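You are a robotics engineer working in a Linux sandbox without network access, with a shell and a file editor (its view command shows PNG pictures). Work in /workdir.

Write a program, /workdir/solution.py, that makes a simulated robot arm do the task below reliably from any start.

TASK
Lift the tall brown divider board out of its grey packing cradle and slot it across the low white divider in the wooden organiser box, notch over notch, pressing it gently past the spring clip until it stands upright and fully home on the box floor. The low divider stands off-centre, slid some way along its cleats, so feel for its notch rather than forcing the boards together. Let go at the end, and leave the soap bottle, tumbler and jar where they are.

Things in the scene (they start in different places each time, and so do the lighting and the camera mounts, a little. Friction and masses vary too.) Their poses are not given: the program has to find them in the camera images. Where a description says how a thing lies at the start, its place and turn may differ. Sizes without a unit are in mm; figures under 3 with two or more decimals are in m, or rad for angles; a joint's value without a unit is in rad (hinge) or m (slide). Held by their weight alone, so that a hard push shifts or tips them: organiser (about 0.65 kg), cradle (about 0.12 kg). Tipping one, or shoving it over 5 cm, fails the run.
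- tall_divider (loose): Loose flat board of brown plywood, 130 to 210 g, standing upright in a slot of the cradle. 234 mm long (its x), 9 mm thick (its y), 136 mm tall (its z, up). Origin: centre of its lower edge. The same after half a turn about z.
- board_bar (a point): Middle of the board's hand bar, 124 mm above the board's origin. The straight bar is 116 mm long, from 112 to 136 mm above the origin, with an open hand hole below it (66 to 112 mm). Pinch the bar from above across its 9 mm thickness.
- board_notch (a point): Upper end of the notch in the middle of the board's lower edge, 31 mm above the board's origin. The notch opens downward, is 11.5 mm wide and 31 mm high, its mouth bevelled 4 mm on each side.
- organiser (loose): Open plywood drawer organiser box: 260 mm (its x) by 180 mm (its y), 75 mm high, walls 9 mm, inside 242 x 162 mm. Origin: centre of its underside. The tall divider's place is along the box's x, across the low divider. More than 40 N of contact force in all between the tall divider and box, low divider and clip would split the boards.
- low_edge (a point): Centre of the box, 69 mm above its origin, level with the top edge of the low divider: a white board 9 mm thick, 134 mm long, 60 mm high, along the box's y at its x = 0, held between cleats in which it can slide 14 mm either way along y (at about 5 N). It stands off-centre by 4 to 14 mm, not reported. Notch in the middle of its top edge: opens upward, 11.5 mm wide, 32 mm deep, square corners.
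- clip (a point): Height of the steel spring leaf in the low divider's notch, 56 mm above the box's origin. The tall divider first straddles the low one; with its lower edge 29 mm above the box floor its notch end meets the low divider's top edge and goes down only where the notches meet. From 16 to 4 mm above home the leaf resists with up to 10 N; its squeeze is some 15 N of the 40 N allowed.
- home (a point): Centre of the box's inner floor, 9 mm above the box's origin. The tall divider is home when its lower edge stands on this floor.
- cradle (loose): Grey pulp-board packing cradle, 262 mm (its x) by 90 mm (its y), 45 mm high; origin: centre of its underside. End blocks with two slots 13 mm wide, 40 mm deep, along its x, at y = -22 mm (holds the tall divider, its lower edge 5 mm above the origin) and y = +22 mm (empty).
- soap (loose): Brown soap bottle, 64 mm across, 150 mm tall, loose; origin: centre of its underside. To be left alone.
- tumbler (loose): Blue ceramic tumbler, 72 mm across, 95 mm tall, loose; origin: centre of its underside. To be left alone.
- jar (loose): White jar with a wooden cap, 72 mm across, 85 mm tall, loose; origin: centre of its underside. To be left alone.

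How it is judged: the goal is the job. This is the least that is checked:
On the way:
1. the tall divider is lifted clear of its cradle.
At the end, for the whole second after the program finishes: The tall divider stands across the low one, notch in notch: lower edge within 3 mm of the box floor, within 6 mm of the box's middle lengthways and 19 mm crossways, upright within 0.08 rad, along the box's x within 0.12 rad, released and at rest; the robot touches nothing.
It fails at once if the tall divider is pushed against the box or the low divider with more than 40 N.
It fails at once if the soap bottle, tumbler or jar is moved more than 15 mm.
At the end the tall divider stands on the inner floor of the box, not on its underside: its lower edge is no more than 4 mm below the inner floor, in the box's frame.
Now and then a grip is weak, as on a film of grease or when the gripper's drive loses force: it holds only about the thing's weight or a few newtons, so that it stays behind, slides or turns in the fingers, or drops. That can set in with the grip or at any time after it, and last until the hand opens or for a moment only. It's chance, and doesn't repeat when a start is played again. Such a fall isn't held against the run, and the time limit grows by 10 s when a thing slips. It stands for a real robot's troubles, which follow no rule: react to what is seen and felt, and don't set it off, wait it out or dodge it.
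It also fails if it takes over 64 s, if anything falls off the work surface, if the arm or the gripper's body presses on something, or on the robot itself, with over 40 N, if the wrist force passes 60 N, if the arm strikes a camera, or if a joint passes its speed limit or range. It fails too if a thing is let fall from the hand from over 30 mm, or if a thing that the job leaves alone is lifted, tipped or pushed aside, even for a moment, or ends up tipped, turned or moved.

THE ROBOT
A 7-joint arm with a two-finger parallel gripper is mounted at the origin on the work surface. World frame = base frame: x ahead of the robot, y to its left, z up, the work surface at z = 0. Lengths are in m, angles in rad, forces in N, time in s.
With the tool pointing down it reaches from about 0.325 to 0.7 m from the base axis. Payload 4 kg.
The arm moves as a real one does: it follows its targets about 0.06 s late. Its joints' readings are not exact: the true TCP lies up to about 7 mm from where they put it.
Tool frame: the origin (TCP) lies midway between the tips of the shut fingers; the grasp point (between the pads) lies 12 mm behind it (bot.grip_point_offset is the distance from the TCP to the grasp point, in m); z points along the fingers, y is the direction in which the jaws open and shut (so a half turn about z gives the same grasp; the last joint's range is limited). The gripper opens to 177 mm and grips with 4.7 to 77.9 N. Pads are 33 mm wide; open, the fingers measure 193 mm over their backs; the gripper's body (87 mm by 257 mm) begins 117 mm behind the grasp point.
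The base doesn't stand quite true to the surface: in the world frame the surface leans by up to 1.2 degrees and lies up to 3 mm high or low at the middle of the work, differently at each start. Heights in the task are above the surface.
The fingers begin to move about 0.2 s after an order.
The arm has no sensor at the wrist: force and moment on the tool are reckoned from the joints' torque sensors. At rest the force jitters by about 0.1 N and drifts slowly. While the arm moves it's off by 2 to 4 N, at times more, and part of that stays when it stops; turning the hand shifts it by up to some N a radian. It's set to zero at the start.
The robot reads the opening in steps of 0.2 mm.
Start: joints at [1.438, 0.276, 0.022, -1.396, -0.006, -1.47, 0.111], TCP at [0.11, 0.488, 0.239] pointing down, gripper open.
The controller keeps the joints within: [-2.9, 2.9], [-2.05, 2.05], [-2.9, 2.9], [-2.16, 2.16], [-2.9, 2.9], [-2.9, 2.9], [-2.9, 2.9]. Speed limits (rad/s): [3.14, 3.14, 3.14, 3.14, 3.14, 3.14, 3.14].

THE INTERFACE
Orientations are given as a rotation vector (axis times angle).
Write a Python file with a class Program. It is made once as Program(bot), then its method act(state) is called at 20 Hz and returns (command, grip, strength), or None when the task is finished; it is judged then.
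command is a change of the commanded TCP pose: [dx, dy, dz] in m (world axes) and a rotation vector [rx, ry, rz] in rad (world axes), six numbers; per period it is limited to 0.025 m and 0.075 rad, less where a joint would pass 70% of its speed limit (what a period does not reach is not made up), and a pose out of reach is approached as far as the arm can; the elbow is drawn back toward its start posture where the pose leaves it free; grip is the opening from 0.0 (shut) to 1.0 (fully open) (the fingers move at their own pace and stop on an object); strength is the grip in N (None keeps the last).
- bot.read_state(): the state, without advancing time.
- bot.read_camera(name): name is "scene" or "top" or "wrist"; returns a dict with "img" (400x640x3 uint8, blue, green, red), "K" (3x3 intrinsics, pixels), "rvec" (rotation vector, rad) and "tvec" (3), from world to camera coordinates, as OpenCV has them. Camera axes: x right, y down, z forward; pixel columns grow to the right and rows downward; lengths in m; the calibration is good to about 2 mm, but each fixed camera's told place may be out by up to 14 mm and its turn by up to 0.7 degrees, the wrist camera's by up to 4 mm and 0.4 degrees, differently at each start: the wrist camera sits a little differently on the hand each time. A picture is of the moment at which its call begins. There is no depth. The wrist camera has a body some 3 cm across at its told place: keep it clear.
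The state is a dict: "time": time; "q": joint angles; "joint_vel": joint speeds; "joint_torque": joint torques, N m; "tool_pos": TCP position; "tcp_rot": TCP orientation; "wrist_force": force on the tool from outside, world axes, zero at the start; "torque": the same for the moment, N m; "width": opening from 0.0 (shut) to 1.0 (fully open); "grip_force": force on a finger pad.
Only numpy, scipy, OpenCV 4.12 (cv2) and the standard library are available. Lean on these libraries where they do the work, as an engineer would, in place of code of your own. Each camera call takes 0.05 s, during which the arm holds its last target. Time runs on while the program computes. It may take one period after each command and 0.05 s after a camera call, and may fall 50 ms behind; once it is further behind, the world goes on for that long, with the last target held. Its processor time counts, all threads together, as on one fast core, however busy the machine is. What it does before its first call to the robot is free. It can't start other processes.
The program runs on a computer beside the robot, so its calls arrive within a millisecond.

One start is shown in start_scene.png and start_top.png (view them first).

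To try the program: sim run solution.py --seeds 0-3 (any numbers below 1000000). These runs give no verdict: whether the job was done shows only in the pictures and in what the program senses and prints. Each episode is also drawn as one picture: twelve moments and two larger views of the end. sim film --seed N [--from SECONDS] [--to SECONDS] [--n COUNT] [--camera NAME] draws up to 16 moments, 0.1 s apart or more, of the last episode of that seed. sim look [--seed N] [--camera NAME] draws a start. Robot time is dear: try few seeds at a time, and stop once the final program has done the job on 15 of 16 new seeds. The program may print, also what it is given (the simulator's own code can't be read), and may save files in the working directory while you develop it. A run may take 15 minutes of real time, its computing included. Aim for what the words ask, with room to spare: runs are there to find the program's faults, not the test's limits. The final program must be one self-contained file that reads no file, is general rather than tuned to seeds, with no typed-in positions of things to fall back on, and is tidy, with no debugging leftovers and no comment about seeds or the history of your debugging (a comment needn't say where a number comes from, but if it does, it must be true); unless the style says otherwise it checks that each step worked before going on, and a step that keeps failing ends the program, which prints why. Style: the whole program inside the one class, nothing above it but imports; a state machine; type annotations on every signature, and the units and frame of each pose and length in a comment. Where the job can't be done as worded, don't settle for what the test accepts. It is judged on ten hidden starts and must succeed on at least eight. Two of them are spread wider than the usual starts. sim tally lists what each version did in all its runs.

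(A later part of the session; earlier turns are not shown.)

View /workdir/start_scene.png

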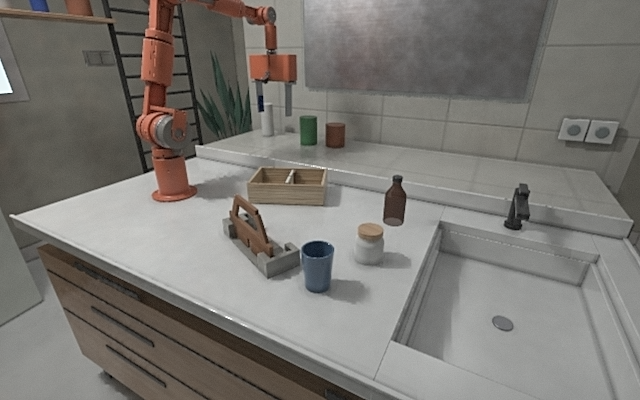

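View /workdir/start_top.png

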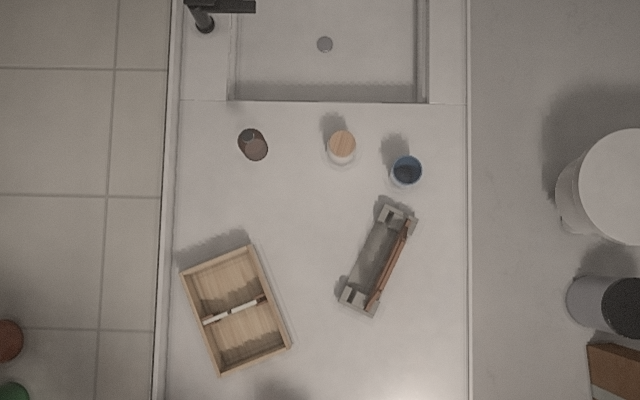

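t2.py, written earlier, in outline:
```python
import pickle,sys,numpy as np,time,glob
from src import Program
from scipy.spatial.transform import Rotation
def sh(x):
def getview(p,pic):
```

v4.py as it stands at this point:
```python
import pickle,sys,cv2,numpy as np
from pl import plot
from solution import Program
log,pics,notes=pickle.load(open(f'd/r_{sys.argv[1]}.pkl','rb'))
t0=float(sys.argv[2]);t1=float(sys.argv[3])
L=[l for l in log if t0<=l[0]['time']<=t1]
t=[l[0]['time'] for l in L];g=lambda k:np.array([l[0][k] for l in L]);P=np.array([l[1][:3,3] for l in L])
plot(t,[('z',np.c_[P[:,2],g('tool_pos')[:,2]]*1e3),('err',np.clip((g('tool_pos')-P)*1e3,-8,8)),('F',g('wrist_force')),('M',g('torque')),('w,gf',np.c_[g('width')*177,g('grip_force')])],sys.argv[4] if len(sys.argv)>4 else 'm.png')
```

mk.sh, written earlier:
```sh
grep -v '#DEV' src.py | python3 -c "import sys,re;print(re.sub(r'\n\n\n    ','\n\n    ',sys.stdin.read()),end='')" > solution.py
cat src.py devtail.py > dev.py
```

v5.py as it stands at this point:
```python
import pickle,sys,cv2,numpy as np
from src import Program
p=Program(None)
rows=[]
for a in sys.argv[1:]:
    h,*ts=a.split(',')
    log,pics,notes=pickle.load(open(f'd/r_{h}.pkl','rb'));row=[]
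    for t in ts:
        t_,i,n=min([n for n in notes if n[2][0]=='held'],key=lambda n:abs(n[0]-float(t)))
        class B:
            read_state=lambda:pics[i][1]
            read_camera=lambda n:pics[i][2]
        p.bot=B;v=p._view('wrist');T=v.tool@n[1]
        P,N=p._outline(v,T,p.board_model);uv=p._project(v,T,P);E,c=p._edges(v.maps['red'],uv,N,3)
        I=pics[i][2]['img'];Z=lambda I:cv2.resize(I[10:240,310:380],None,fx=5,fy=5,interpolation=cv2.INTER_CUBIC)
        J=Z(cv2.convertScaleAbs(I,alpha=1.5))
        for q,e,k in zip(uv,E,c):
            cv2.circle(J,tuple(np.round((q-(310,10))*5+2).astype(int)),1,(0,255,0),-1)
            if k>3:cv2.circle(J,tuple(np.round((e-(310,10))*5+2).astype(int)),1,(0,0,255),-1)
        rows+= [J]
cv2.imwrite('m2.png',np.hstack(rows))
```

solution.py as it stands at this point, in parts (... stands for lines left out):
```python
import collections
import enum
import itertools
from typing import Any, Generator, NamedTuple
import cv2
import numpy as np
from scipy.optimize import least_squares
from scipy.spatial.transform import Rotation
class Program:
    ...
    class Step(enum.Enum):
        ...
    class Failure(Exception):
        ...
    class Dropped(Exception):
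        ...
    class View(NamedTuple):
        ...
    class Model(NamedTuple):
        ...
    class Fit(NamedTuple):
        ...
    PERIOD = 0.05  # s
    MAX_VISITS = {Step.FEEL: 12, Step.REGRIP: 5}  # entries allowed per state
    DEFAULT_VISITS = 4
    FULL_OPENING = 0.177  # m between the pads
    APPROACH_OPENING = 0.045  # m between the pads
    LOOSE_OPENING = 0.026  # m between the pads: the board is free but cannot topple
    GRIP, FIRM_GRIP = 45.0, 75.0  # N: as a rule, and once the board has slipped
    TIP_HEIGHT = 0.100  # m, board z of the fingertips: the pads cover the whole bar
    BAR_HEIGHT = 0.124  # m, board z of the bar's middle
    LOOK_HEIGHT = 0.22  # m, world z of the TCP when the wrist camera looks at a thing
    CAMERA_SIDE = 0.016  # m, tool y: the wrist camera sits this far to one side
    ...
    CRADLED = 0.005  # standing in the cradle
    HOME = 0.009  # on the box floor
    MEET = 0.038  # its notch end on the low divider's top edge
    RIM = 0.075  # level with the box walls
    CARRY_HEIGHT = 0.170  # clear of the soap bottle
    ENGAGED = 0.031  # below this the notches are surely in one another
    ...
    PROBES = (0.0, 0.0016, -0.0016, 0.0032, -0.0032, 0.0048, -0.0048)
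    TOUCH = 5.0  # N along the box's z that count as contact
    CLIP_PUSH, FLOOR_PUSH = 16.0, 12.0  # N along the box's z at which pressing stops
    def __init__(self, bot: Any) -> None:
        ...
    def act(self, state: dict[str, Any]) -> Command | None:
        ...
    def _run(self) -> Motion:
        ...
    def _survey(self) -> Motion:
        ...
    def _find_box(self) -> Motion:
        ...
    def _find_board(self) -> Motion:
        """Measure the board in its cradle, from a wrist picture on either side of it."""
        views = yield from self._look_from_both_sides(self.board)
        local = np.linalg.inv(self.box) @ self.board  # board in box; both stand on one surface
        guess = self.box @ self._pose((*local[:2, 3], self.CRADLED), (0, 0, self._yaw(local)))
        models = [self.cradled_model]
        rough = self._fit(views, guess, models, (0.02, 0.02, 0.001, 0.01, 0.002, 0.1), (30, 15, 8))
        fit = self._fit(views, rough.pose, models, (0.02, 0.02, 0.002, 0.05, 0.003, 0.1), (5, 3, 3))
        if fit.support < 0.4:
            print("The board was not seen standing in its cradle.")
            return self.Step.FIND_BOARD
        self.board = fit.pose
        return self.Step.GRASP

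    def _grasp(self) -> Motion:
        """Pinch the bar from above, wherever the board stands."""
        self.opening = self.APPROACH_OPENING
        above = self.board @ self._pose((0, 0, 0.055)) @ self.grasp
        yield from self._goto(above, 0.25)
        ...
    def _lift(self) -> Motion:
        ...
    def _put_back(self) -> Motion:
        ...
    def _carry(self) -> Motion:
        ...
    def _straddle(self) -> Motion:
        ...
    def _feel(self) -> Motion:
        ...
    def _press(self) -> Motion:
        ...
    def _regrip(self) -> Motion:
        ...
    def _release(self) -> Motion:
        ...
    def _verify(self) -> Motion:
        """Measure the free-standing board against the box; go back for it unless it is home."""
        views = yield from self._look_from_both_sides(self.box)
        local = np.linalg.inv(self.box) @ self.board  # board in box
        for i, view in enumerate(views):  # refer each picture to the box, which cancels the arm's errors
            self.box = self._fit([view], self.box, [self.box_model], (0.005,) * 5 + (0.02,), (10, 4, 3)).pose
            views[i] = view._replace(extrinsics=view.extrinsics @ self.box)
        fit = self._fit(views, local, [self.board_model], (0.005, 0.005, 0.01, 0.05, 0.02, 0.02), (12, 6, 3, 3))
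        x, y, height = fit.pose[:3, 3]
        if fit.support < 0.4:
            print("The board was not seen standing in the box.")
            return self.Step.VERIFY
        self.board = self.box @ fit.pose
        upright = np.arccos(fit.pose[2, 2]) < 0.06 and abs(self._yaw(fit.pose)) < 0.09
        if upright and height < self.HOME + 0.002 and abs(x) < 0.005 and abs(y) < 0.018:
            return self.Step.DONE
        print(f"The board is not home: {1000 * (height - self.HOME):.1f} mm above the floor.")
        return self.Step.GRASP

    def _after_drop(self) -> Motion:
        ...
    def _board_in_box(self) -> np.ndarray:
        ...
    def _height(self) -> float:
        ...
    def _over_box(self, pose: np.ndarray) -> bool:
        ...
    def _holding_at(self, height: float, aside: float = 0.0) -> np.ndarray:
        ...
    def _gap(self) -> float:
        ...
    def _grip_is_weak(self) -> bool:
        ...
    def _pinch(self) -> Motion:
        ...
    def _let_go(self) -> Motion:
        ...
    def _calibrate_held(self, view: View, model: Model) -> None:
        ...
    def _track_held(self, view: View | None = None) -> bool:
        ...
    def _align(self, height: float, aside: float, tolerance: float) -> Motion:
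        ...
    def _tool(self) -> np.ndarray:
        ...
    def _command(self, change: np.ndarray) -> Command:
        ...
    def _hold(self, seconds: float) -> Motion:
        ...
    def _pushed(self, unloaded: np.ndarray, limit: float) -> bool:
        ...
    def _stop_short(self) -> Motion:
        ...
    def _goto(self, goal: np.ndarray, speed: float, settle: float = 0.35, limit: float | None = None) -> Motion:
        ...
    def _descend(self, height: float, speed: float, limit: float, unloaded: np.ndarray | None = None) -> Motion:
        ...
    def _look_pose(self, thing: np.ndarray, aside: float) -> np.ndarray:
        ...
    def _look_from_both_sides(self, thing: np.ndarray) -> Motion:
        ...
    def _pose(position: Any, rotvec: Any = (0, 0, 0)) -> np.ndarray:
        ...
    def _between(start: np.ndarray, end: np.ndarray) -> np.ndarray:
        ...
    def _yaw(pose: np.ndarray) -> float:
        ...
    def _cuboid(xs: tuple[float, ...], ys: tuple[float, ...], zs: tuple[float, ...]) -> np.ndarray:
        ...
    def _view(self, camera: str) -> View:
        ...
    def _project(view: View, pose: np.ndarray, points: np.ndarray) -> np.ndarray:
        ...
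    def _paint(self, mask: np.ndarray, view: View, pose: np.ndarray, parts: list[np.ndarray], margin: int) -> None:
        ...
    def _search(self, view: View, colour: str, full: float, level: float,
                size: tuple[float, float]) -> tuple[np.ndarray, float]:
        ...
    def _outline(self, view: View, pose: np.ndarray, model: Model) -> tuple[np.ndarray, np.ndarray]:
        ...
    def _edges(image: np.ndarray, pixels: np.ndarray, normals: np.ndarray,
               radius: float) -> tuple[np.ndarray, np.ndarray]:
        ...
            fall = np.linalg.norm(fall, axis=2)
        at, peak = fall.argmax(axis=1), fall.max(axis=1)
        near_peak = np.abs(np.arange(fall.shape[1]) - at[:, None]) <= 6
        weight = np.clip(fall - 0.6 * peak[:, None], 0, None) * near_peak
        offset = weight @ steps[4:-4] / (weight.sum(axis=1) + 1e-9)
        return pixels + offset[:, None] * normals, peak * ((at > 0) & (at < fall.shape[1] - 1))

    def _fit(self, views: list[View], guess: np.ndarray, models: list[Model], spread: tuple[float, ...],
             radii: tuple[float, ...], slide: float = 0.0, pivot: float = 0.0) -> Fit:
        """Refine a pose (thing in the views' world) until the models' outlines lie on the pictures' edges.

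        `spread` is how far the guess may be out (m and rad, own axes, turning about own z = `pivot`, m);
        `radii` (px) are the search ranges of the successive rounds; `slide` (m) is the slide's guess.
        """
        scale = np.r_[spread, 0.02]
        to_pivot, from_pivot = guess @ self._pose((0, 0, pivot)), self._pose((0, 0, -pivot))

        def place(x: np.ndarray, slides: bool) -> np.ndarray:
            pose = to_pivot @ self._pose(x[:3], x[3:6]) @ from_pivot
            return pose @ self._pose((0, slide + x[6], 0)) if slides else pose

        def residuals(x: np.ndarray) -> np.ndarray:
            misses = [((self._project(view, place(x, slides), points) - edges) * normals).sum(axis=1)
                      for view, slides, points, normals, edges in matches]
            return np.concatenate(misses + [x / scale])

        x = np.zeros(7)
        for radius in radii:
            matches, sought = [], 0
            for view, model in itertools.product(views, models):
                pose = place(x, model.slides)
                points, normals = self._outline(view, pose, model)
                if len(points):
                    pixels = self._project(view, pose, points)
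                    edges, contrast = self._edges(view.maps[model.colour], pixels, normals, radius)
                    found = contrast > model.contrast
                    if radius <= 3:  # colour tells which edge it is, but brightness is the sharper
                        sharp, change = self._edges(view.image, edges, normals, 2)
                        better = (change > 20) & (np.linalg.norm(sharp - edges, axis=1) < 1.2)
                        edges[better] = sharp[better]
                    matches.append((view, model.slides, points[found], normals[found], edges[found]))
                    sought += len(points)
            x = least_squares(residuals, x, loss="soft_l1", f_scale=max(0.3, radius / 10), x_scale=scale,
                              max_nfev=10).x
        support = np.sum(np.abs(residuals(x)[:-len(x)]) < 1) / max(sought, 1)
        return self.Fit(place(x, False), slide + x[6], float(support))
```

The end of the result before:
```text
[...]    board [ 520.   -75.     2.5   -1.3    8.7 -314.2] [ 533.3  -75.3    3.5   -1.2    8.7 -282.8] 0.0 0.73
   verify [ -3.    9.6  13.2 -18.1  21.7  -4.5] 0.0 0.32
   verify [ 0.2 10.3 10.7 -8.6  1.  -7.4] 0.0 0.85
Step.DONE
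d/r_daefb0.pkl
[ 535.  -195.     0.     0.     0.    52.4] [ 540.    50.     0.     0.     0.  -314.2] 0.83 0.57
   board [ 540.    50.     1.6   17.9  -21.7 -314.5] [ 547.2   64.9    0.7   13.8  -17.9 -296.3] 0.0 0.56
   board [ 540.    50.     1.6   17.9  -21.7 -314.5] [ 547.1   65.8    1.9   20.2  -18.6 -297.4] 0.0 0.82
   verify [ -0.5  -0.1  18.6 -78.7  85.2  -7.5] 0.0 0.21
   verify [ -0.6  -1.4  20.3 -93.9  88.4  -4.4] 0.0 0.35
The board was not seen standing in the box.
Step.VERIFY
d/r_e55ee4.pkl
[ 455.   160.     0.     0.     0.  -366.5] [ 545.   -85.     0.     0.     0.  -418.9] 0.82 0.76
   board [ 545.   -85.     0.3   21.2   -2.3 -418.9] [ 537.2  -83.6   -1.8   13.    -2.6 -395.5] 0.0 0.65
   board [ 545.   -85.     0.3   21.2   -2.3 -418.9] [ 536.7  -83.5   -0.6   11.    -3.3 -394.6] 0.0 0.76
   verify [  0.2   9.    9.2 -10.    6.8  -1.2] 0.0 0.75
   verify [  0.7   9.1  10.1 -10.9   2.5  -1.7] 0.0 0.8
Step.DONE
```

```bash
cd /workdir; sed -i 's/100 \* np.log((red + 8) \/ (green + 8))/red - green - 0.35 * (green - blue)/; s/"red", 4/"red", 2.5/' src.py; cat > t7.py <<'E'
from t2 import *
import cv2
out=[]
for f in sorted(glob.glob('d/r_*.pkl')):
    if '13bca0' in f or '52cba4' in f: continue
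    p=Program(None);log,pics,notes=pickle.load(open(f,'rb'));self=p
    print(f)
    for t,i,n in notes:
        if n[0]=='box':p.box=n[1]
        if n[0]=='align' and len(n)>3:p.box=n[1]
        if n[0]=='verify':
            views=[getview(p,pics[i-1]),getview(p,pics[i])]
            bj=p._fit(views,p.box,[p.box_model],(.005,)*5+(.02,),(10,4,3)).pose
            vj=[v._replace(extrinsics=v.extrinsics@bj) for v in views]
            bs=[p._fit([v],bj,[p.box_model],(.005,)*5+(.02,),(10,4,3)).pose for v in views]
            vs=[v._replace(extrinsics=v.extrinsics@b) for v,b in zip(views,bs)]
            bt=[p._fit([v],bj,[p.box_model],(.003,)*3+(.0003,)*2+(.02,),(4,3),pivot=.075).pose for v in views]
            vt=[v._replace(extrinsics=v.extrinsics@b) for v,b in zip(views,bt)]
            r=[]
            for V in(vj,vs,vt):
              for ms in(p.top_faces,p.top_faces[2:3],p.top_faces[::3]):
                r.append(p._fit(V,n[1],ms,(.002,.002,.003,.01,.002,.01),(3,2,2),pivot=.124).pose[2,3]*1e3)
            print(np.array(r),[sh(np.linalg.inv(bj)@b)[2:5] for b in bs])
            if len(out)<4:
              for v in vs:
                T=n[1].copy();T=p._fit(vs,n[1],p.top_faces,(.002,.002,.003,.01,.002,.01),(3,2,2),pivot=.124).pose
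                I=cv2.resize(np.clip(v.maps['any']*1.5,0,255).astype('u1'),None,fx=4,fy=4,interpolation=cv2.INTER_CUBIC)
                for m,TT in [(m,T) for m in p.top_faces]+[(p.box_model,np.eye(4))]:
                    P,N=p._outline(v,TT,m)
                    for q in p._project(v,TT,P):cv2.circle(I,tuple(np.round(q*4+1.5).astype(int)),1,(0,255,0),-1)
                c=int(p._project(v,T,np.array([[0,0,.1]]))[0,0]*4);out.append(I[100:1200,c-200:c+200])
cv2.imwrite('m.png',np.hstack(out))
E
python3 t7.py
```

View /workdir/m.png

```text
d/r_197736.pkl
[10.2  9.8  9.8 11.3 11.6  9.6 10.7 10.7  9.3] [array([ 0.9, -0.8, -4.4]), array([ 0.4,  2.9, -1.2])]
[8.8 8.3 8.6 9.7 9.5 9.  9.7 9.4 9. ] [array([  0.6,   1.3, -10.5]), array([ 0.2,  0.4, -1.4])]
d/r_290597.pkl
[ 9.8  9.5 10.5 10.9 11.1 10.6 10.2 10.1 10.4] [array([-1.1, -4.5, -2.1]), array([0.4, 0.7, 0.5])]
d/r_61bc33.pkl
[ 9.7 10.1  9.5 10.3 10.8  9.9 10.1 10.5  9.8] [array([ 0.3, -4.7, -0.7]), array([ 0.3, -4.2, -0.1])]
d/r_6bec23.pkl
[10.  10.3  9.9 10.4 10.7 10.2 10.5 10.6 10.2] [array([ 0.9,  1.8, -5. ]), array([ 0. ,  0. , -0.5])]
d/r_c9cb53.pkl
[ 9.2  9.   8.9 11.2 11.4  9.6 10.1 10.2  9.4] [array([-0.1, -5.6, -0.6]), array([ 1.1,  0.4, -2.9])]
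[ 9.   8.8  9.2 11.2 11.6  9.4 10.1 10.1  9.2] [array([-0.1, -4.6, -1.1]), array([ 1.1,  2.9, -4.7])]
[ 8.9  8.6  9.6 11.  11.3 10.2 10.2 10.   9.9] [array([-0.2, -5.3, -3.6]), array([ 1.3,  0.8, -6.2])]
[ 9.1  8.9  9.4 11.5 12.  10.2 10.3 10.2 10. ] [array([-0.1, -4.9, -0.9]), array([ 1.1,  4.2, -2.8])]
d/r_d2963c.pkl
[10.1  9.8  9.8 11.  11.  10.3 10.3 10.  10.1] [array([-0.8, -6.6, -0.6]), array([ 0.6,  0.2, -0.8])]
d/r_daefb0.pkl
[8.8 8.4 8.6 9.7 9.3 9.7 9.7 9.3 9.7] [array([ 0.3,  0.4, -4.8]), array([ 0.5,  0.4, -2.1])]
d/r_e55ee4.pkl
[ 9.9  9.5 11.8 10.2 10.1 10.7 10.1  9.9 10.7] [array([ 0.2, -1.2, -3.3]), array([ 0.3, -0. ,  0.1])]
```

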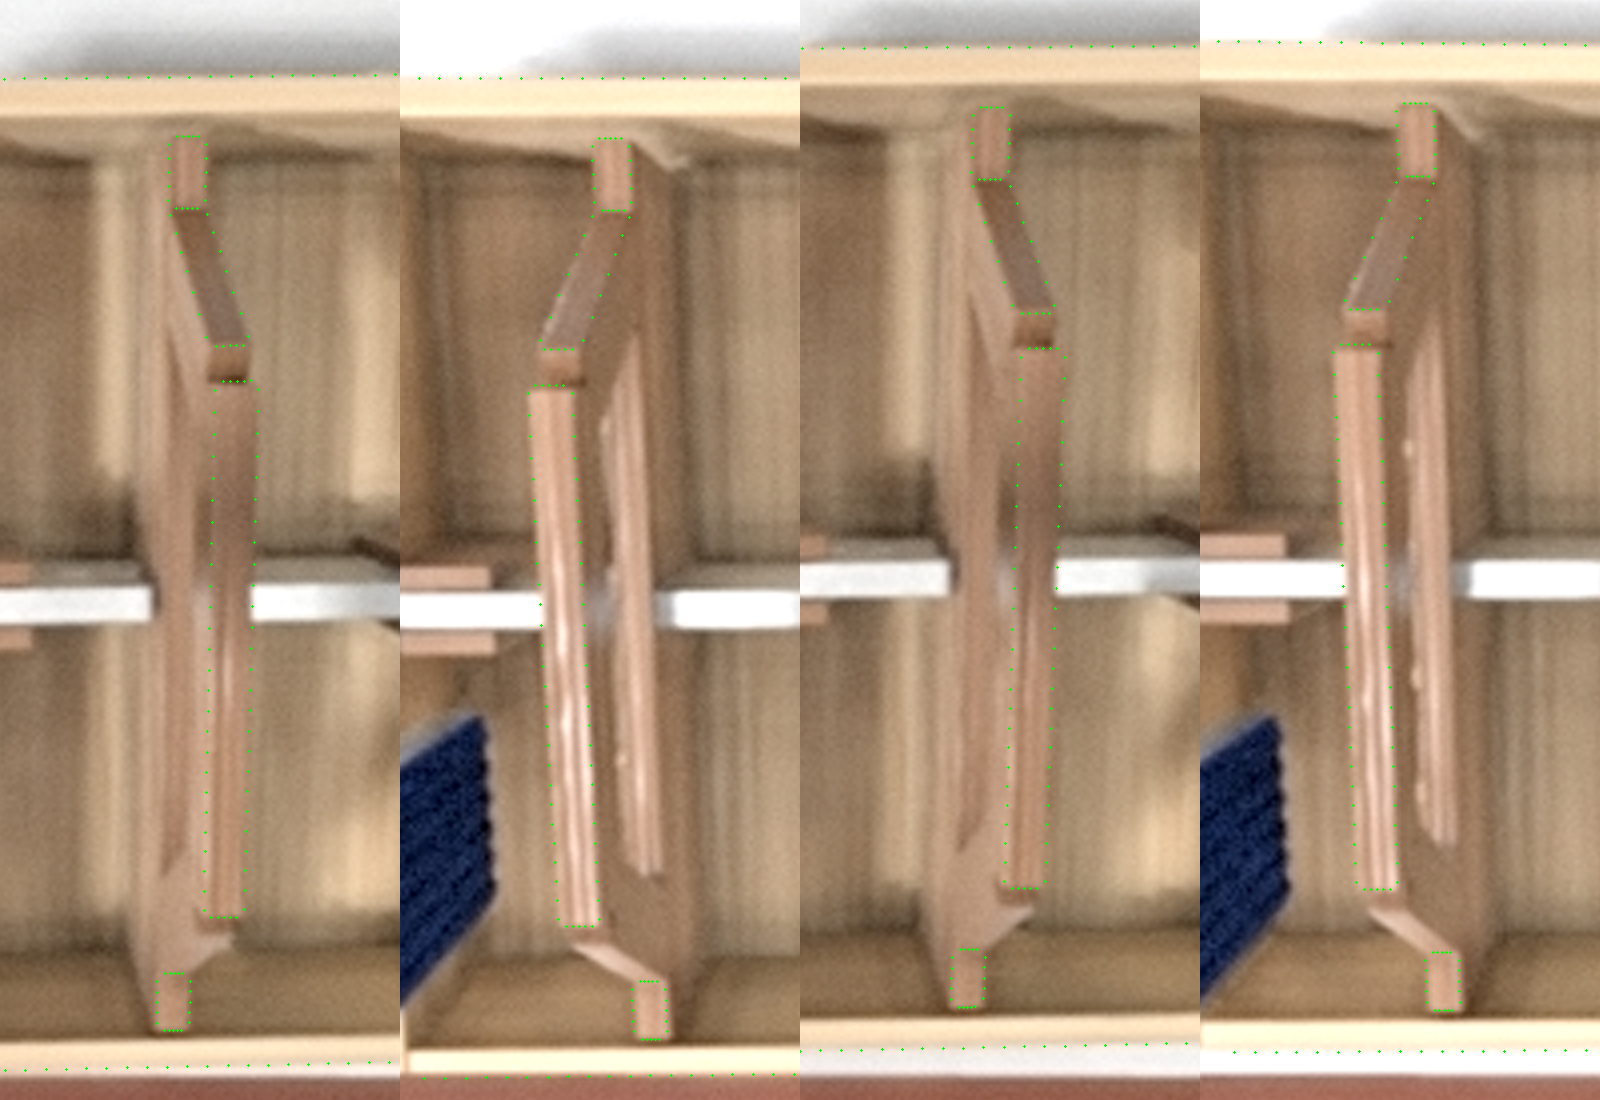

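```bash
cd /workdir; python3 - <<'E'
s=open('src.py').read()
def rep(a,b,n=1):
    global s
    assert s.count(a)>=1,a
    s=s.replace(a,b)
def between(a,b,new):
    global s
    i=s.index(a);j=s.index(b,i);s=s[:i]+new+s[j:]
between("        models = [self.cradled_model]\n","            print(\"The board was not seen standing in its",'''        rough = self._fit(views, guess, [self.cradled_model], (0.02, 0.02, 0.001, 0.01, 0.002, 0.1), (30, 15, 8))
        rough = self._fit(views, rough.pose, [self.cradled_model], (0.02, 0.02, 0.002, 0.05, 0.003, 0.1), (5, 3))
        fit = self._fit_top_faces(views, rough.pose)
        self.note("board", guess, *fit)  #DEV
        if fit.support < 0.55:
''')
between("        local = np.linalg.inv(self.box) @ self.board  # board in box\n        for i","        print(f\"The board is not home",'''        local = np.linalg.inv(self.box) @ self.board  # board in box
        self.box = self._fit(views, self.box, [self.box_model], (0.005,) * 5 + (0.02,), (10, 4, 3)).pose
        left = self.box @ local  # board in world, if it stayed as it was left
        settled = self._fit(views, left, [self.board_model], (0.005, 0.005, 0.01, 0.05, 0.02, 0.02), (12, 6, 3)).pose
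        fit = max((self._fit_top_faces(views, guess) for guess in (left, settled)), key=lambda fit: fit.support)
        local = np.linalg.inv(self.box) @ fit.pose
        self.note("verify", local, fit.support)  #DEV
        if fit.support < 0.55:
            print("The board was not seen standing in the box.")
            return self.Step.VERIFY
        self.board = fit.pose
        x, y, height = local[:3, 3]
        square = np.arccos(local[2, 2]) < 0.06 and abs(self._yaw(local)) < 0.09
        if square and height < self.HOME + 0.0022 and abs(x) < 0.005 and abs(y) < 0.018:
            return self.Step.DONE
''')
rep('''    def _fit(self''','''    def _fit_top_faces(self, views: list[View], guess: np.ndarray) -> Fit:
        """Sharpen a pose of the board (in world) that is already good to a few pixels."""
        return self._fit(views, guess, self.top_faces, (0.002, 0.002, 0.003, 0.01, 0.003, 0.01), (3, 2, 2),
                         pivot=self.BAR_HEIGHT)

    def _fit(self''')
open('src.py','w').write(s)
E
sed -i "s/^SHOW=.*/SHOW=('verify','press','slip','probe','dropped','putback')/" devtail.py; sh mk.sh; mkdir -p old; mv d/r_* old/; sim run dev.py --seeds 5-14 | grep -v drawn
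```

```text
seed 5: ran (28.2 s, 0.65 s of it while the program computed)
  peaks (forces smoothed over 0.04 s; joint_speed as a share of its limit): {'wrist_N': 10.97, 'joint_speed': 0.46}
  printed:
    The tall divider is home.
    197736
    18.64 probe 0 True False [0.5 11.8 37.5 | -1 -2 1]
    20.67 probe 1 False False [-0.0 13.1 28.9 | -1 0 1]
    23.22 press True [0.4 12.6 9.0 | -2 -0 1] [ 0.09 -0.06 12.95]
    26.72 verify [-0.0 12.8 9.4 | -6 -10 1] 0.8617
seed 6: ran (29.32 s, 0.77 s of it while the program computed)
  peaks (forces smoothed over 0.04 s; joint_speed as a share of its limit): {'wrist_N': 16.38, 'joint_speed': 0.24}
  printed:
    The board slid in the fingers: gripping it afresh.
    The tall divider is home.
    c9cb53
    15.72 slip [  4.15  -0.     0.13   0.   -31.84  -0.  ] 0.7436 0.03526
    18.07 probe 0 False False [0.9 13.0 28.9 | 0 -2 -7]
    21.52 press False [0.7 12.7 2.8 | -0 -1 -7] [-0.58 -1.07  5.33]
    21.57 slip [-1.51 -0.   13.89 -0.    0.03 -0.  ] 0.7273 0.07482
    24.56 press True [1.1 13.2 14.3 | 9 -5 -6] [ 4.27  0.26 15.13]
    27.88 verify [1.1 12.2 9.2 | -15 -11 -2] 0.8263
seed 7: ran (25.22 s, 0.47 s of it while the program computed)
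  peaks (forces smoothed over 0.04 s; joint_speed as a share of its limit): {'wrist_N': 11.16, 'joint_speed': 0.34}
  printed:
    The tall divider is home.
    52cba4
    17.45 probe 0 False False [-0.2 7.9 28.7 | 0 -1 -1]
    20.40 press True [-0.2 7.7 7.4 | -0 -1 -1] [ 0.16  0.75 12.93]
    23.75 verify [-0.5 6.9 8.8 | -8 -6 -0] 0.6929
seed 8: ran (25.34 s, 0.79 s of it while the program computed)
  peaks (forces smoothed over 0.04 s; joint_speed as a share of its limit): {'wrist_N': 11.69, 'joint_speed': 0.24}
  printed:
    The tall divider is home.
    acd3dc
    17.63 probe 0 False False [-0.0 5.7 28.7 | -1 1 0]
    20.44 press True [0.0 5.0 7.9 | -1 0 -1] [-3.18 -2.82 13.16]
    23.90 verify [-0.9 4.8 9.3 | -5 -1 0] 0.7283
seed 9: ran (27.39 s, 0.94 s of it while the program computed)
  peaks (forces smoothed over 0.04 s; joint_speed as a share of its limit): {'wrist_N': 14.92, 'joint_speed': 0.39}
  printed:
    The tall divider is home.
    2d8b39
    19.84 probe 0 False False [0.3 10.8 29.0 | 1 1 -1]
    22.44 press True [-0.2 10.6 8.6 | 1 1 -3] [-3.95  5.12 13.43]
    25.94 verify [1.6 10.9 9.2 | -6 -14 -2] 0.7422
seed 10: ran (25.92 s, 0.57 s of it while the program computed)
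  peaks (forces smoothed over 0.04 s; joint_speed as a share of its limit): {'wrist_N': 10.85, 'joint_speed': 0.4}
  printed:
    The tall divider is home.
    cc638f
    18.44 probe 0 False False [-0.0 11.8 28.8 | 1 -0 -2]
    21.14 press True [0.8 11.1 8.5 | 1 -2 -3] [-2.26 -3.27 13.12]
    24.49 verify [-0.5 9.9 9.8 | -10 3 -2] 0.874
seed 11: ran (26.12 s, 0.67 s of it while the program computed)
  peaks (forces smoothed over 0.04 s; joint_speed as a share of its limit): {'wrist_N': 10.4, 'joint_speed': 0.37}
  printed:
    The tall divider is home.
    fcc60c
    18.34 probe 0 False False [0.5 6.6 28.8 | 0 -1 -2]
    21.16 press True [0.4 6.6 7.5 | 0 -1 -1] [-6.47 -0.53 13.75]
    24.66 verify [-0.2 4.9 9.8 | -11 3 1] 0.8611
seed 12: ran (24.59 s, 0.64 s of it while the program computed)
  peaks (forces smoothed over 0.04 s; joint_speed as a share of its limit): {'wrist_N': 11.85, 'joint_speed': 0.28}
  printed:
    The tall divider is home.
    99344f
    16.93 probe 0 False False [0.8 6.5 28.5 | -0 -0 2]
    19.66 press True [0.4 5.7 8.2 | -1 -0 -0] [-4.03  0.63 13.87]
    23.16 verify [1.2 4.7 8.5 | -15 -19 -3] 0.8086
seed 13: ran (27.08 s, 0.68 s of it while the program computed)
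  peaks (forces smoothed over 0.04 s; joint_speed as a share of its limit): {'wrist_N': 9.71, 'joint_speed': 0.36}
  printed:
    The tall divider is home.
    aecfbd
    19.68 probe 0 False False [-0.3 7.7 28.5 | -2 2 0]
    22.12 press True [-0.7 7.0 9.1 | -3 3 0] [-0.52 -1.52 12.84]
    25.64 verify [0.5 7.2 8.9 | -3 -22 1] 0.7451
seed 14: ran (36.02 s, 0.82 s of it while the program computed)
  peaks (forces smoothed over 0.04 s; joint_speed as a share of its limit): {'wrist_N': 8.63, 'joint_speed': 0.28}
  printed:
    The grip is poor: standing the board in the cradle again.
    The tall divider is home.
    236d3c
    10.81 slip [  1.75   0.    -6.69  -0.   -12.12   0.  ] 0.7763 -0.003365
    13.47 slip [-1.58 -0.    6.43  0.   11.61 -0.  ] 0.8947 0.002052
    13.47 putback [-1.2 0.0 7.9 | 1 9 -1]
    28.31 probe 0 False False [0.0 11.1 28.8 | -1 2 1]
    31.11 press True [-0.9 11.2 7.5 | -0 3 1] [-0.32 -0.51 11.42]
    34.56 verify [-0.8 9.5 10.3 | -12 0 0] 0.7922
10 run
```

```bash
cd /workdir; sed -n '/LIFT/,$p' d/r_c9cb53.txt | cut -c1-170; sed -n '5,22p' d/r_236d3c.txt| cut -c1-170; sed -n '/CARRY/,$p' d/r_aecfbd.txt| cut -c1-170; python3 v4.py c9cb53 16 26; sed -i 's/p.board_model/p.top_faces[0]._replace(parts=[m.parts[0] for m in p.top_faces[:3]])/' v5.py;python3 v5.py 236d3c,9.5,10.8,13.4 c9cb53,15.7,21.5
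```

View /workdir/m.png

View /workdir/m2.png

```text
8.81 step LIFT
9.41 held [0.6 0.0 97.6 | 8 4 -2] 0.7922 [ 0.22  0.   -0.16 -0.   -2.66 -0.  ] 0 8.629 44.97
10.48 held [1.3 0.0 98.9 | 8 10 -2] 0.8333 [ 0.94 -0.   -1.45  0.   -8.58  0.  ] -0.001151 8.629 44.97
10.48 held [0.6 -0.1 97.1 | 8 3 -2] 0.8182 calib 8.629 44.97
10.48 step CARRY
12.47 held [0.4 -0.1 95.2 | 8 2 -2] 0.8077 [-0.24 -0.    1.93 -0.    1.22 -0.  ] -0.001064 8.812 28.26
13.42 step STRADDLE
13.42 held [0.4 -0.1 95.1 | 8 2 -2] 0.7308 [-0.17 -0.    2.   -0.    0.94 -0.  ] -0.005204 8.812 28.26
13.42 align [483.4 169.8 6.6 | 12 12 -103] 0.01279 0.9771 [0.6 12.4 90.4 | 0 -2 -0] [ 0.56 -0.37  5.44]
15.72 held [4.7 -0.1 97.0 | 8 35 -2] 0.7436 [  4.15  -0.     0.13   0.   -31.84  -0.  ] 0.03526 8.812 28.26
15.72 slip [  4.15  -0.     0.13   0.   -31.84  -0.  ] 0.7436 0.03526
15.72 step FEEL
15.82 held [4.8 -0.1 97.3 | 8 36 -2] 0.7436 [ 0.09 -0.   -0.29  0.   -0.8  -0.  ] 0 8.812 28.26
15.82 align [483.1 169.3 6.5 | 12 15 -103] 0.01309 1 [4.2 12.8 42.3 | 0 -36 -0] [ 4.21 -0.25  0.3 ]
16.27 held [2.9 -0.1 93.8 | 8 22 -2] 0.6795 [-1.72  0.    3.28 -0.   13.31 -0.  ] -0.005111 8.812 28.26
16.27 align [483.3 169.3 6.6 | 12 16 -103] 0.01311 0.995 [-1.4 13.3 40.7 | -0 1 7] [-1.36  0.21 -1.33]
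16.82 held [8.0 -0.1 96.3 | 8 61 -2] 0.6962 [  3.28   0.     0.62  -0.   -25.4    0.  ] 0.01937 8.812 28.26
16.82 align [483.2 169.3 6.6 | 12 16 -103] 0.01307 1 [0.9 12.9 42.8 | 0 -2 -7] [ 0.88 -0.13  0.77]
18.07 held [5.6 -0.1 96.9 | 8 44 -2] 0.6329 [ 0.91 -0.    0.06 -0.   -8.33 -0.  ] -0.003279 8.812 28.26
18.07 probe 0 False False [0.9 13.0 28.9 | 0 -2 -7]
18.07 step PRESS
21.52 press False [0.7 12.7 2.8 | -0 -1 -7] [-0.58 -1.07  5.33]
21.57 held [2.7 -0.0 83.2 | 8 35 -2] 0.7273 [-1.51 -0.   13.89 -0.    0.03 -0.  ] 0.07482 7.894 75
21.57 slip [-1.51 -0.   13.89 -0.    0.03 -0.  ] 0.7273 0.07482
21.57 step REGRIP
23.53 held [0.2 -0.1 100.9 | 8 1 -2] 0.6974 [ 0.21 -0.   -0.92 -0.   -1.27 -0.  ] -0.0009533 8.629 75
23.53 step FEEL
23.53 step PRESS
24.56 press True [1.1 13.2 14.3 | 9 -5 -6] [ 4.27  0.26 15.13]
24.91 held [0.9 -0.2 104.0 | 8 7 -2] 0.7143 [ 0.94 -0.   -3.97 -0.   -7.17 -0.  ] 0.0006784 8.629 75
24.91 step RELEASE
26.12 step VERIFY
27.88 verify [1.1 12.2 9.2 | -15 -11 -2] 0.8263
3.41 step FIND_BOARD
6.06 board [634.9 205.0 3.0 | -12 -15 210] [643.0 202.3 1.1 | -0 -19 203] 0 0.8242
6.06 step GRASP
9.21 held [-0.9 1.6 99.6 | 1 -0 -8] 0.8026 calib 8.629 45
9.21 step LIFT
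9.81 held [-0.5 1.6 101.6 | 1 2 -8] 0.8289 [ 0.43  0.   -1.96 -0.   -1.63 -0.  ] -5.093e-05 8.629 45
10.81 held [0.9 1.6 106.3 | 1 12 -8] 0.7763 [  1.75   0.    -6.69  -0.   -12.12   0.  ] -0.003365 8.629 45
10.81 slip [  1.75   0.    -6.69  -0.   -12.12   0.  ] 0.7763 -0.003365
10.81 step PUT_BACK
11.66 held [0.5 1.6 104.6 | 1 10 -8] 0.75 [-0.31 -0.    1.74 -0.    1.98 -0.  ] -0.001946 8.445 75
13.47 held [-0.8 1.6 99.9 | 1 0 -8] 0.8947 [-1.58 -0.    6.43  0.   11.61 -0.  ] 0.002052 8.812 14.21
13.47 slip [-1.58 -0.    6.43  0.   11.61 -0.  ] 0.8947 0.002052
13.47 putback [-1.2 0.0 7.9 | 1 9 -1]
14.72 step FIND_BOARD
16.48 board [642.2 200.5 3.1 | -12 -15 210] [641.8 202.3 1.0 | 0 -24 201] 0 0.8254
16.48 step GRASP
19.77 held [-1.0 2.5 100.0 | -8 -0 -7] 0.9211 calib 8.445 74.97
19.77 step LIFT
11.00 step CARRY
12.85 held [-0.7 1.1 99.5 | 9 2 -1] 0.9351 [-0.03 -0.    0.5   0.   -1.05 -0.  ] -0.008957 8.812 44.78
13.80 step STRADDLE
13.80 held [-0.8 1.1 99.7 | 9 0 -1] 0.8816 [-0.07 -0.    0.35  0.    0.75 -0.  ] -0.01132 8.812 44.78
13.80 align [491.1 -152.0 1.2 | 0 5 -207] 0.008756 0.9595 [1.3 7.1 89.6 | -2 -1 -3] [ 1.28 -1.64  4.64]
14.40 held [-0.7 1.1 99.8 | 9 0 -1] 0.8684 [ 0.  -0.   0.2  0.   0.9 -0. ] -0.01142 8.812 44.78
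14.40 align [491.1 -152.0 1.3 | 1 5 -207] 0.008515 0.9769 [-1.1 7.9 84.3 | -2 3 0] [-1.05 -0.58 -0.71]
16.52 held [-0.6 1.1 99.5 | 9 6 -1] 0.8961 [ 0.08 -0.    0.55  0.   -4.35 -0.  ] -0.01016 8.812 44.78
16.52 step FEEL
16.62 held [-0.5 1.1 99.3 | 9 6 -1] 0.8961 [ 0.23 -0.    0.76  0.   -5.17 -0.  ] -0.01653 8.812 44.78
16.62 align [490.7 -151.7 1.1 | 2 5 -207] 0.008435 0.9526 [-0.5 7.8 42.2 | -3 2 -0] [-0.48 -0.68  0.17]
17.12 held [-0.6 1.1 99.2 | 9 5 -1] 0.9091 [ 0.12 -0.    0.82  0.   -4.32 -0.  ] -0.0121 8.812 44.78
17.12 align [490.7 -151.8 1.2 | 2 5 -207] 0.008472 0.963 [-0.2 7.7 41.5 | -2 1 0] [-0.21 -0.79 -0.5 ]
17.57 held [-0.8 1.1 98.9 | 9 2 -1] 0.8961 [-0.06 -0.    1.12  0.   -0.98  0.  ] -0.01234 8.812 44.78
17.57 align [490.6 -151.7 0.9 | 3 5 -208] 0.008389 0.963 [0.6 9.2 43.3 | 1 -2 1] [0.59 0.78 1.31]
18.07 held [-0.9 1.1 98.7 | 9 2 -1] 0.8961 [-0.16 -0.    1.36  0.   -1.25  0.  ] -0.009983 8.812 44.78
18.07 align [490.7 -151.7 1.1 | 3 5 -207] 0.008468 0.9683 [0.2 9.2 42.9 | 1 -2 -1] [0.17 0.7  0.89]
19.68 held [-0.4 1.1 98.2 | 9 7 -1] 0.7436 [ 0.29 -0.    1.83 -0.   -5.87 -0.  ] -0.01359 8.812 44.77
19.68 probe 0 False False [-0.3 7.7 28.5 | -2 2 0]
19.68 step PRESS
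22.12 press True [-0.7 7.0 9.1 | -3 3 0] [-0.52 -1.52 12.84]
22.62 held [-0.7 1.2 97.9 | 9 3 -1] 0.7922 [ 0.05 -0.    2.1  -0.   -1.43 -0.  ] -0.00494 8.812 44.75
22.62 step RELEASE
23.89 step VERIFY
25.64 verify [0.5 7.2 8.9 | -3 -22 1] 0.7451
```

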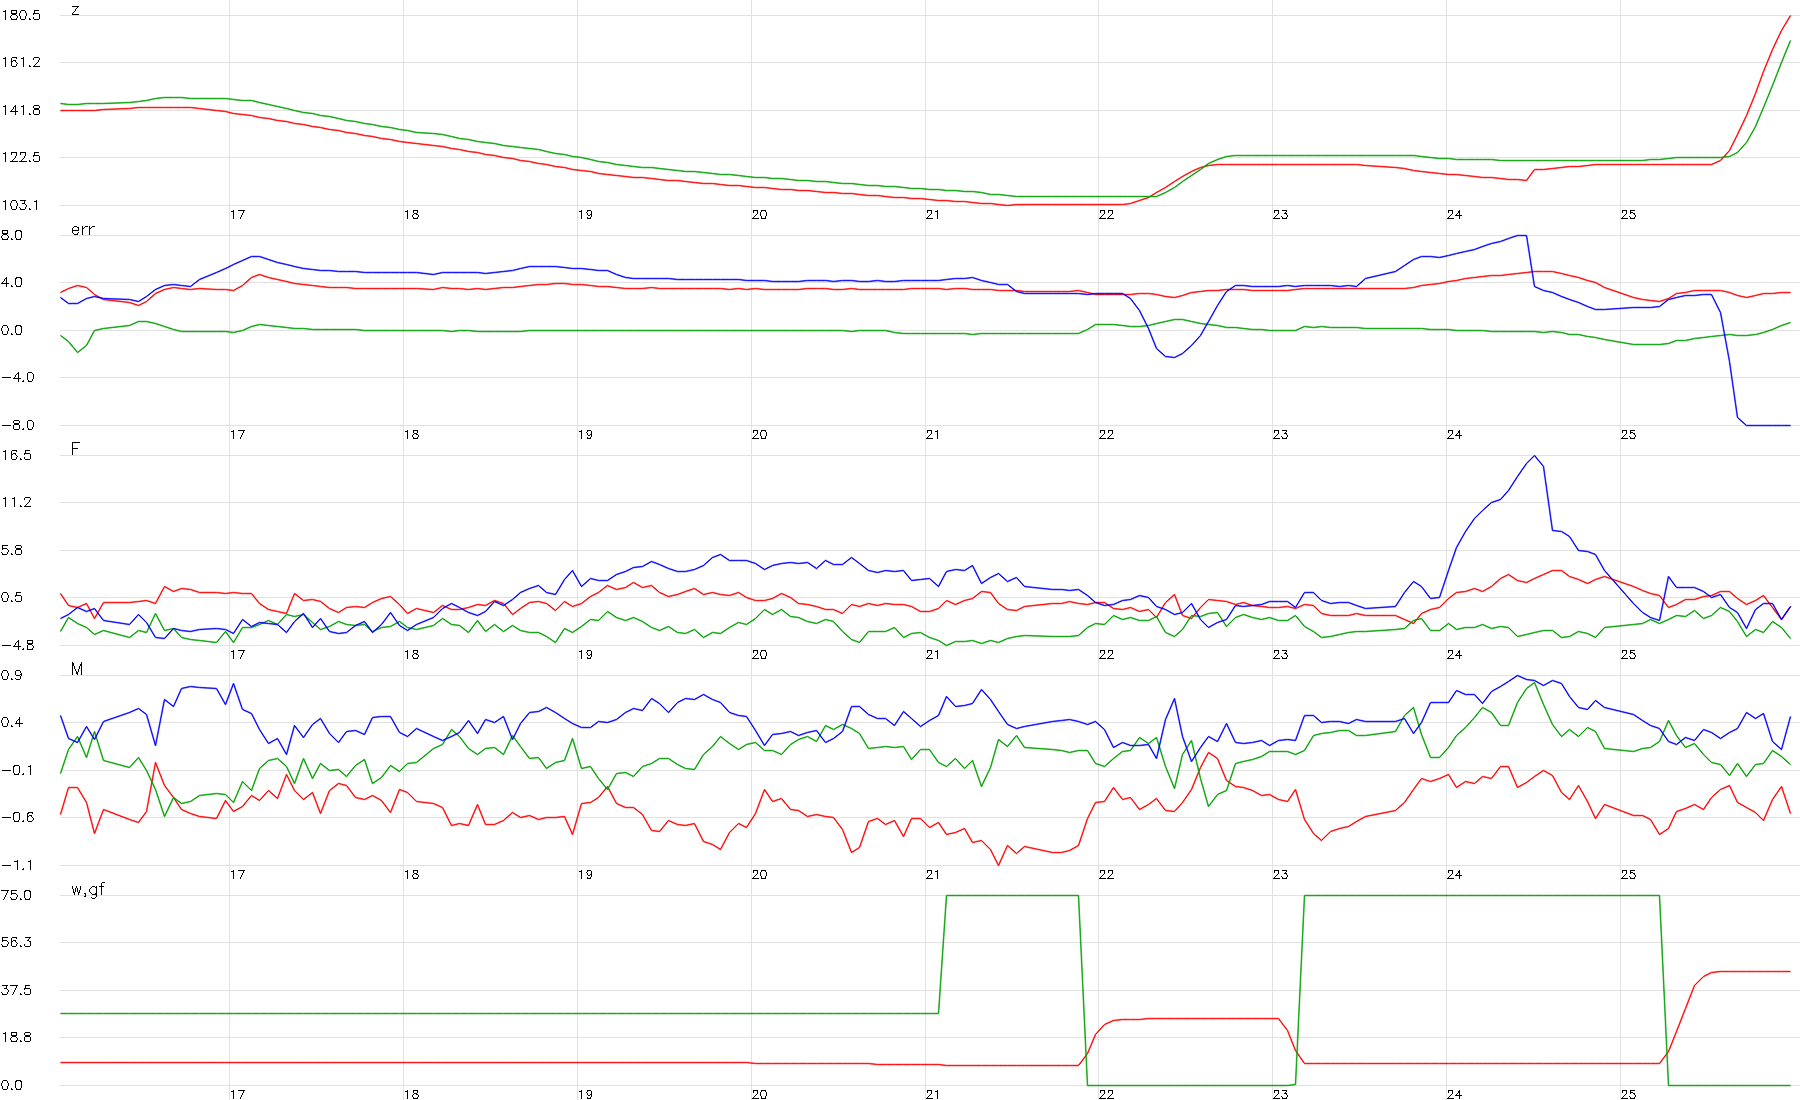

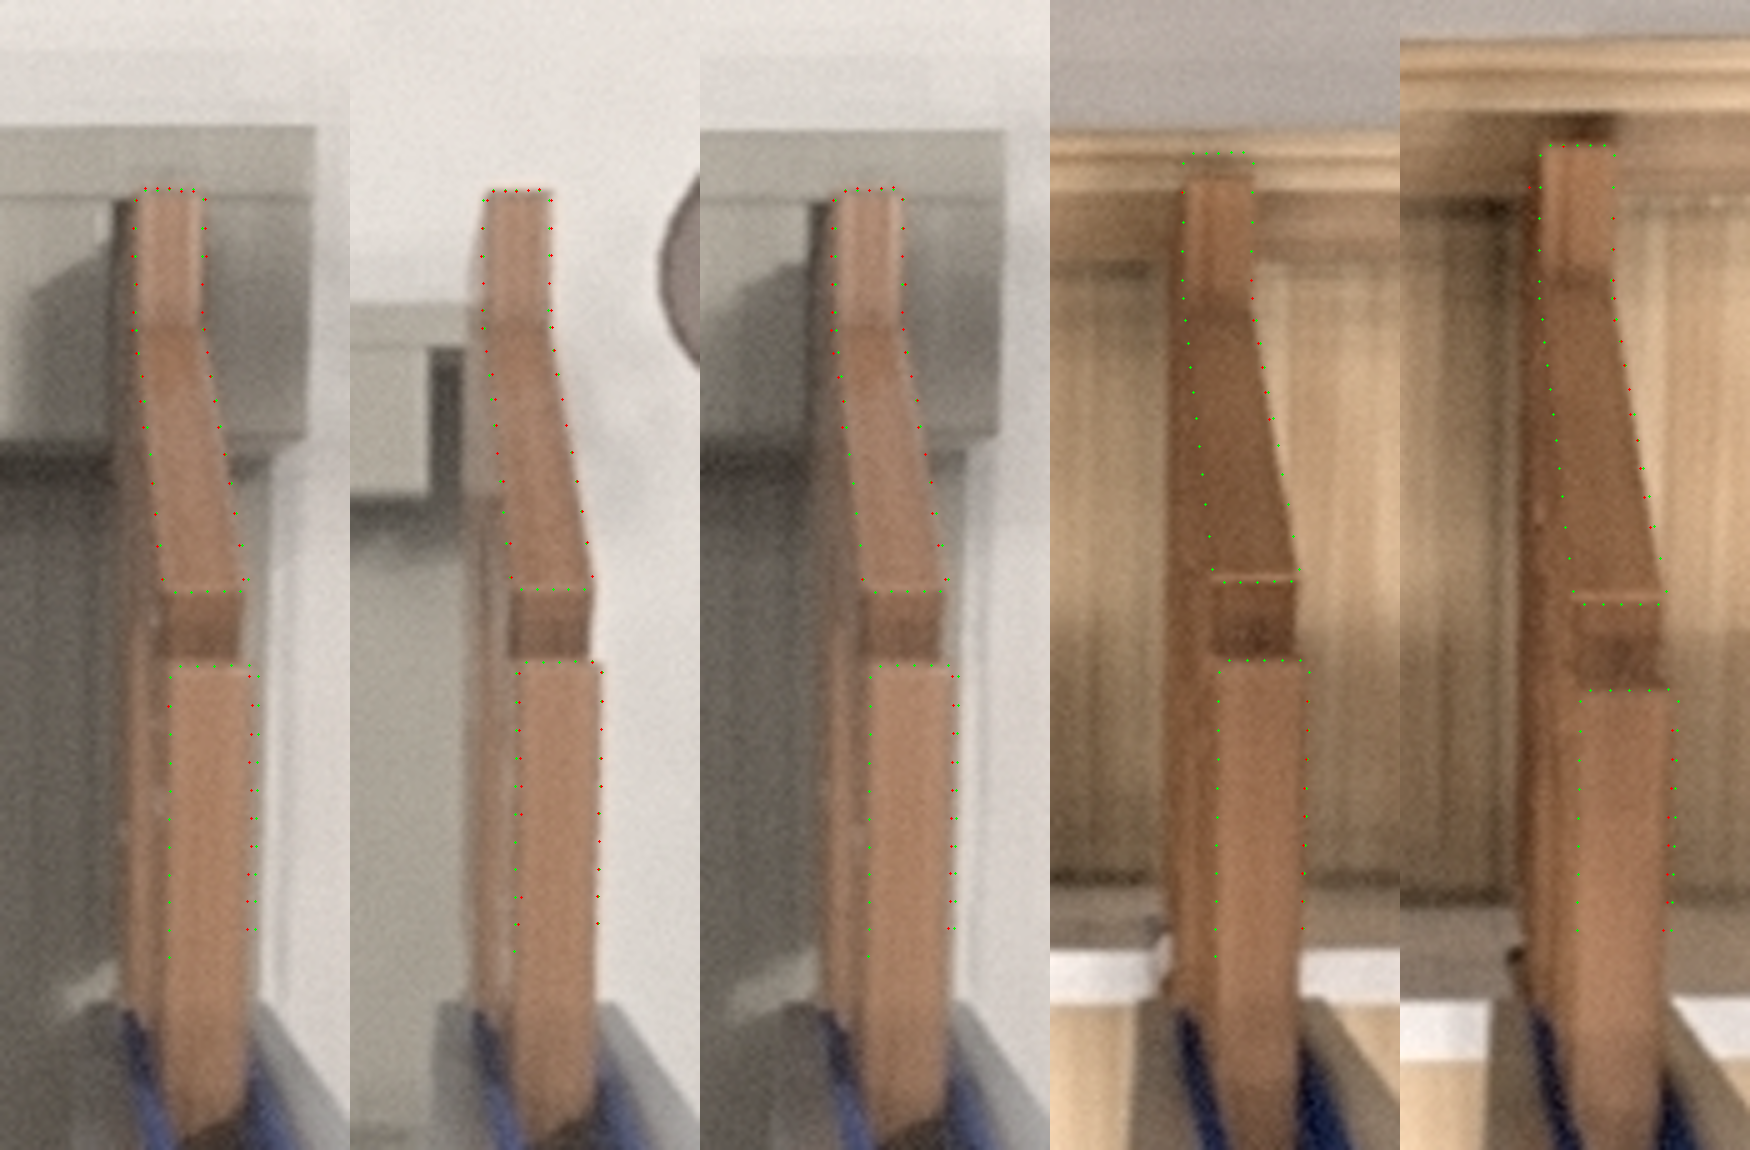

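```bash
cd /workdir; cat > t8.py <<'E'
from t2 import *
for f in sorted(glob.glob('d/r_*.pkl')):
    p=Program(None);log,pics,notes=pickle.load(open(f,'rb'))
    tp=[t for t,i,n in notes if n[0]=='press'][0]
    L=[l for l in log if l[2]=='PRESS' and l[0]['time']<=tp];k=log.index(L[0]) if 0 else [id(l) for l in log].index(id(L[0]))
    b=np.mean([l[0]['wrist_force'][2] for l in log[k-7:k+1]]);z=np.array([l[0]['tool_pos'][2] for l in L]);F=np.array([l[0]['wrist_force'][2] for l in L])-b;z=(z-z[-1])*1e3
    print(f,'leaf peak %.1f'%F[z>2].max(),'at %.1f'%z[z>2][F[z>2].argmax()],'after %.1f'%F[(z<3)].min())
    for t,i,n in notes:
        if n[0]=='box':b0=n[1]
        if n[0]=='align':p.box=n[1]
        if n[0]=='verify':
            views=[getview(p,pics[i-1]),getview(p,pics[i])]
            for s in(.005,.0005):
                bj=p._fit(views,p.box,[p.box_model],(.005,)*3+(s,s,.02),(10,4,3),pivot=.075).pose
                ft=p._fit_top_faces(views,bj@n[1]@p._pose((0,0,0),(0,-n[1][0,2]/2,0)))
                print('    ',sh(np.linalg.inv(b0)@bj),sh(np.linalg.inv(bj)@ft.pose),round(ft.support,2))
E
python3 t8.py
```

```text
d/r_197736.pkl leaf peak 6.9 at 5.2 after 4.4
     [-3.   2.6 -0.6  2.9 11.6 -0.2] [  0.   12.7   9.4  -6.2 -10.5   0.6] 0.86
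     [-2.5  2.6 -0.4  2.7 -3.   0.3] [-0.1 12.8  9.1 -5.9 -0.7 -0.3] 0.83
d/r_236d3c.pkl leaf peak 6.8 at 4.6 after 2.6
     [-1.3  3.8 -0.7  2.9  7.9 -1.4] [ -0.7   9.5  10.4 -12.4  -0.2   0.3] 0.8
     [-1.   4.2 -0.6  9.5 -0.1 -1.4] [ -0.8   9.1  10.3 -18.8   5.9   0.1] 0.81
d/r_2d8b39.pkl leaf peak 7.2 at 4.4 after 3.5
     [ 0.8  0.5 -0.6  1.4 -5.  -1.5] [  1.3  10.9   9.3  -6.6 -11.2  -1.6] 0.74
     [ 0.8  1.3 -0.7 14.  -5.9 -2.3] [  1.2  10.3   9.3 -19.   -9.6  -0.6] 0.73
d/r_52cba4.pkl leaf peak 5.8 at 5.6 after 2.4
     [-2.   1.1 -0.6 -0.2  8.6 -0.6] [-0.5  6.8  8.8 -8.1 -5.3  0. ] 0.69
     [-1.7  1.1 -0.6 -0.6  0.4 -0. ] [-0.3  6.8  8.8 -7.9 -1.1 -0.5] 0.7
d/r_99344f.pkl leaf peak 6.2 at 4.8 after 4.2
     [-1.7  8.8 -0.9  9.5 13.4  1.3] [  1.2   4.6   8.5 -15.8 -18.9  -3.3] 0.81
     [-1.3  8.3 -0.6  1.  -0.4  1.4] [ 1.1  5.   8.1 -7.8 -8.4 -3.5] 0.81
d/r_acd3dc.pkl leaf peak 7.6 at 4.7 after 3.4
     [-2.   6.6 -0.9  0.9  6.9  4.9] [-0.9  4.9  9.4 -4.3 -0.4  0.4] 0.73
     [-1.7  6.7 -0.9  3.6 -0.8  4.8] [-0.9  4.8  9.2 -6.2  3.6  0.9] 0.74
d/r_aecfbd.pkl leaf peak 7.8 at 4.6 after 5.1
     [-1.3  1.6 -0.4 -3.2 17.   0.1] [  0.5   7.2   8.9  -2.7 -22.3   0.7] 0.75
     [-0.8  2.  -0.2  2.9  1.4  0.3] [ 0.4  6.9  8.5 -8.3 -9.9  0.2] 0.74
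d/r_c9cb53.pkl leaf peak 7.9 at 9.0 after 4.3
     [-2.7 -1.4 -0.7  2.5 10.8 -2.7] [  0.9  12.1   9.2 -15.2  -7.8  -1.7] 0.81
     [-2.6 -1.5 -0.8  0.7  5.4 -2.8] [  1.1  12.2   9.3 -13.4  -5.1  -1.6] 0.82
d/r_cc638f.pkl leaf peak 6.7 at 4.7 after 4.6
     [-2.9  2.5  0.  -1.9  3.1  3.5] [ -0.4   9.9   9.8 -10.1   2.1  -2.2] 0.87
     [-2.9  2.6 -0.  -0.7  2.6  3.6] [ -0.3   9.8   9.8 -11.1   2.4  -2.3] 0.87
d/r_fcc60c.pkl leaf peak 7.7 at 5.2 after 2.9
     [-4.3  5.7 -0.7  6.   4.3  4.9] [ -0.2   4.9   9.9 -11.7   3.7   1. ] 0.85
     [-4.2  5.5 -0.7  1.1  1.5  5.1] [-0.3  5.1  9.8 -7.1  5.7  0.8] 0.85
```

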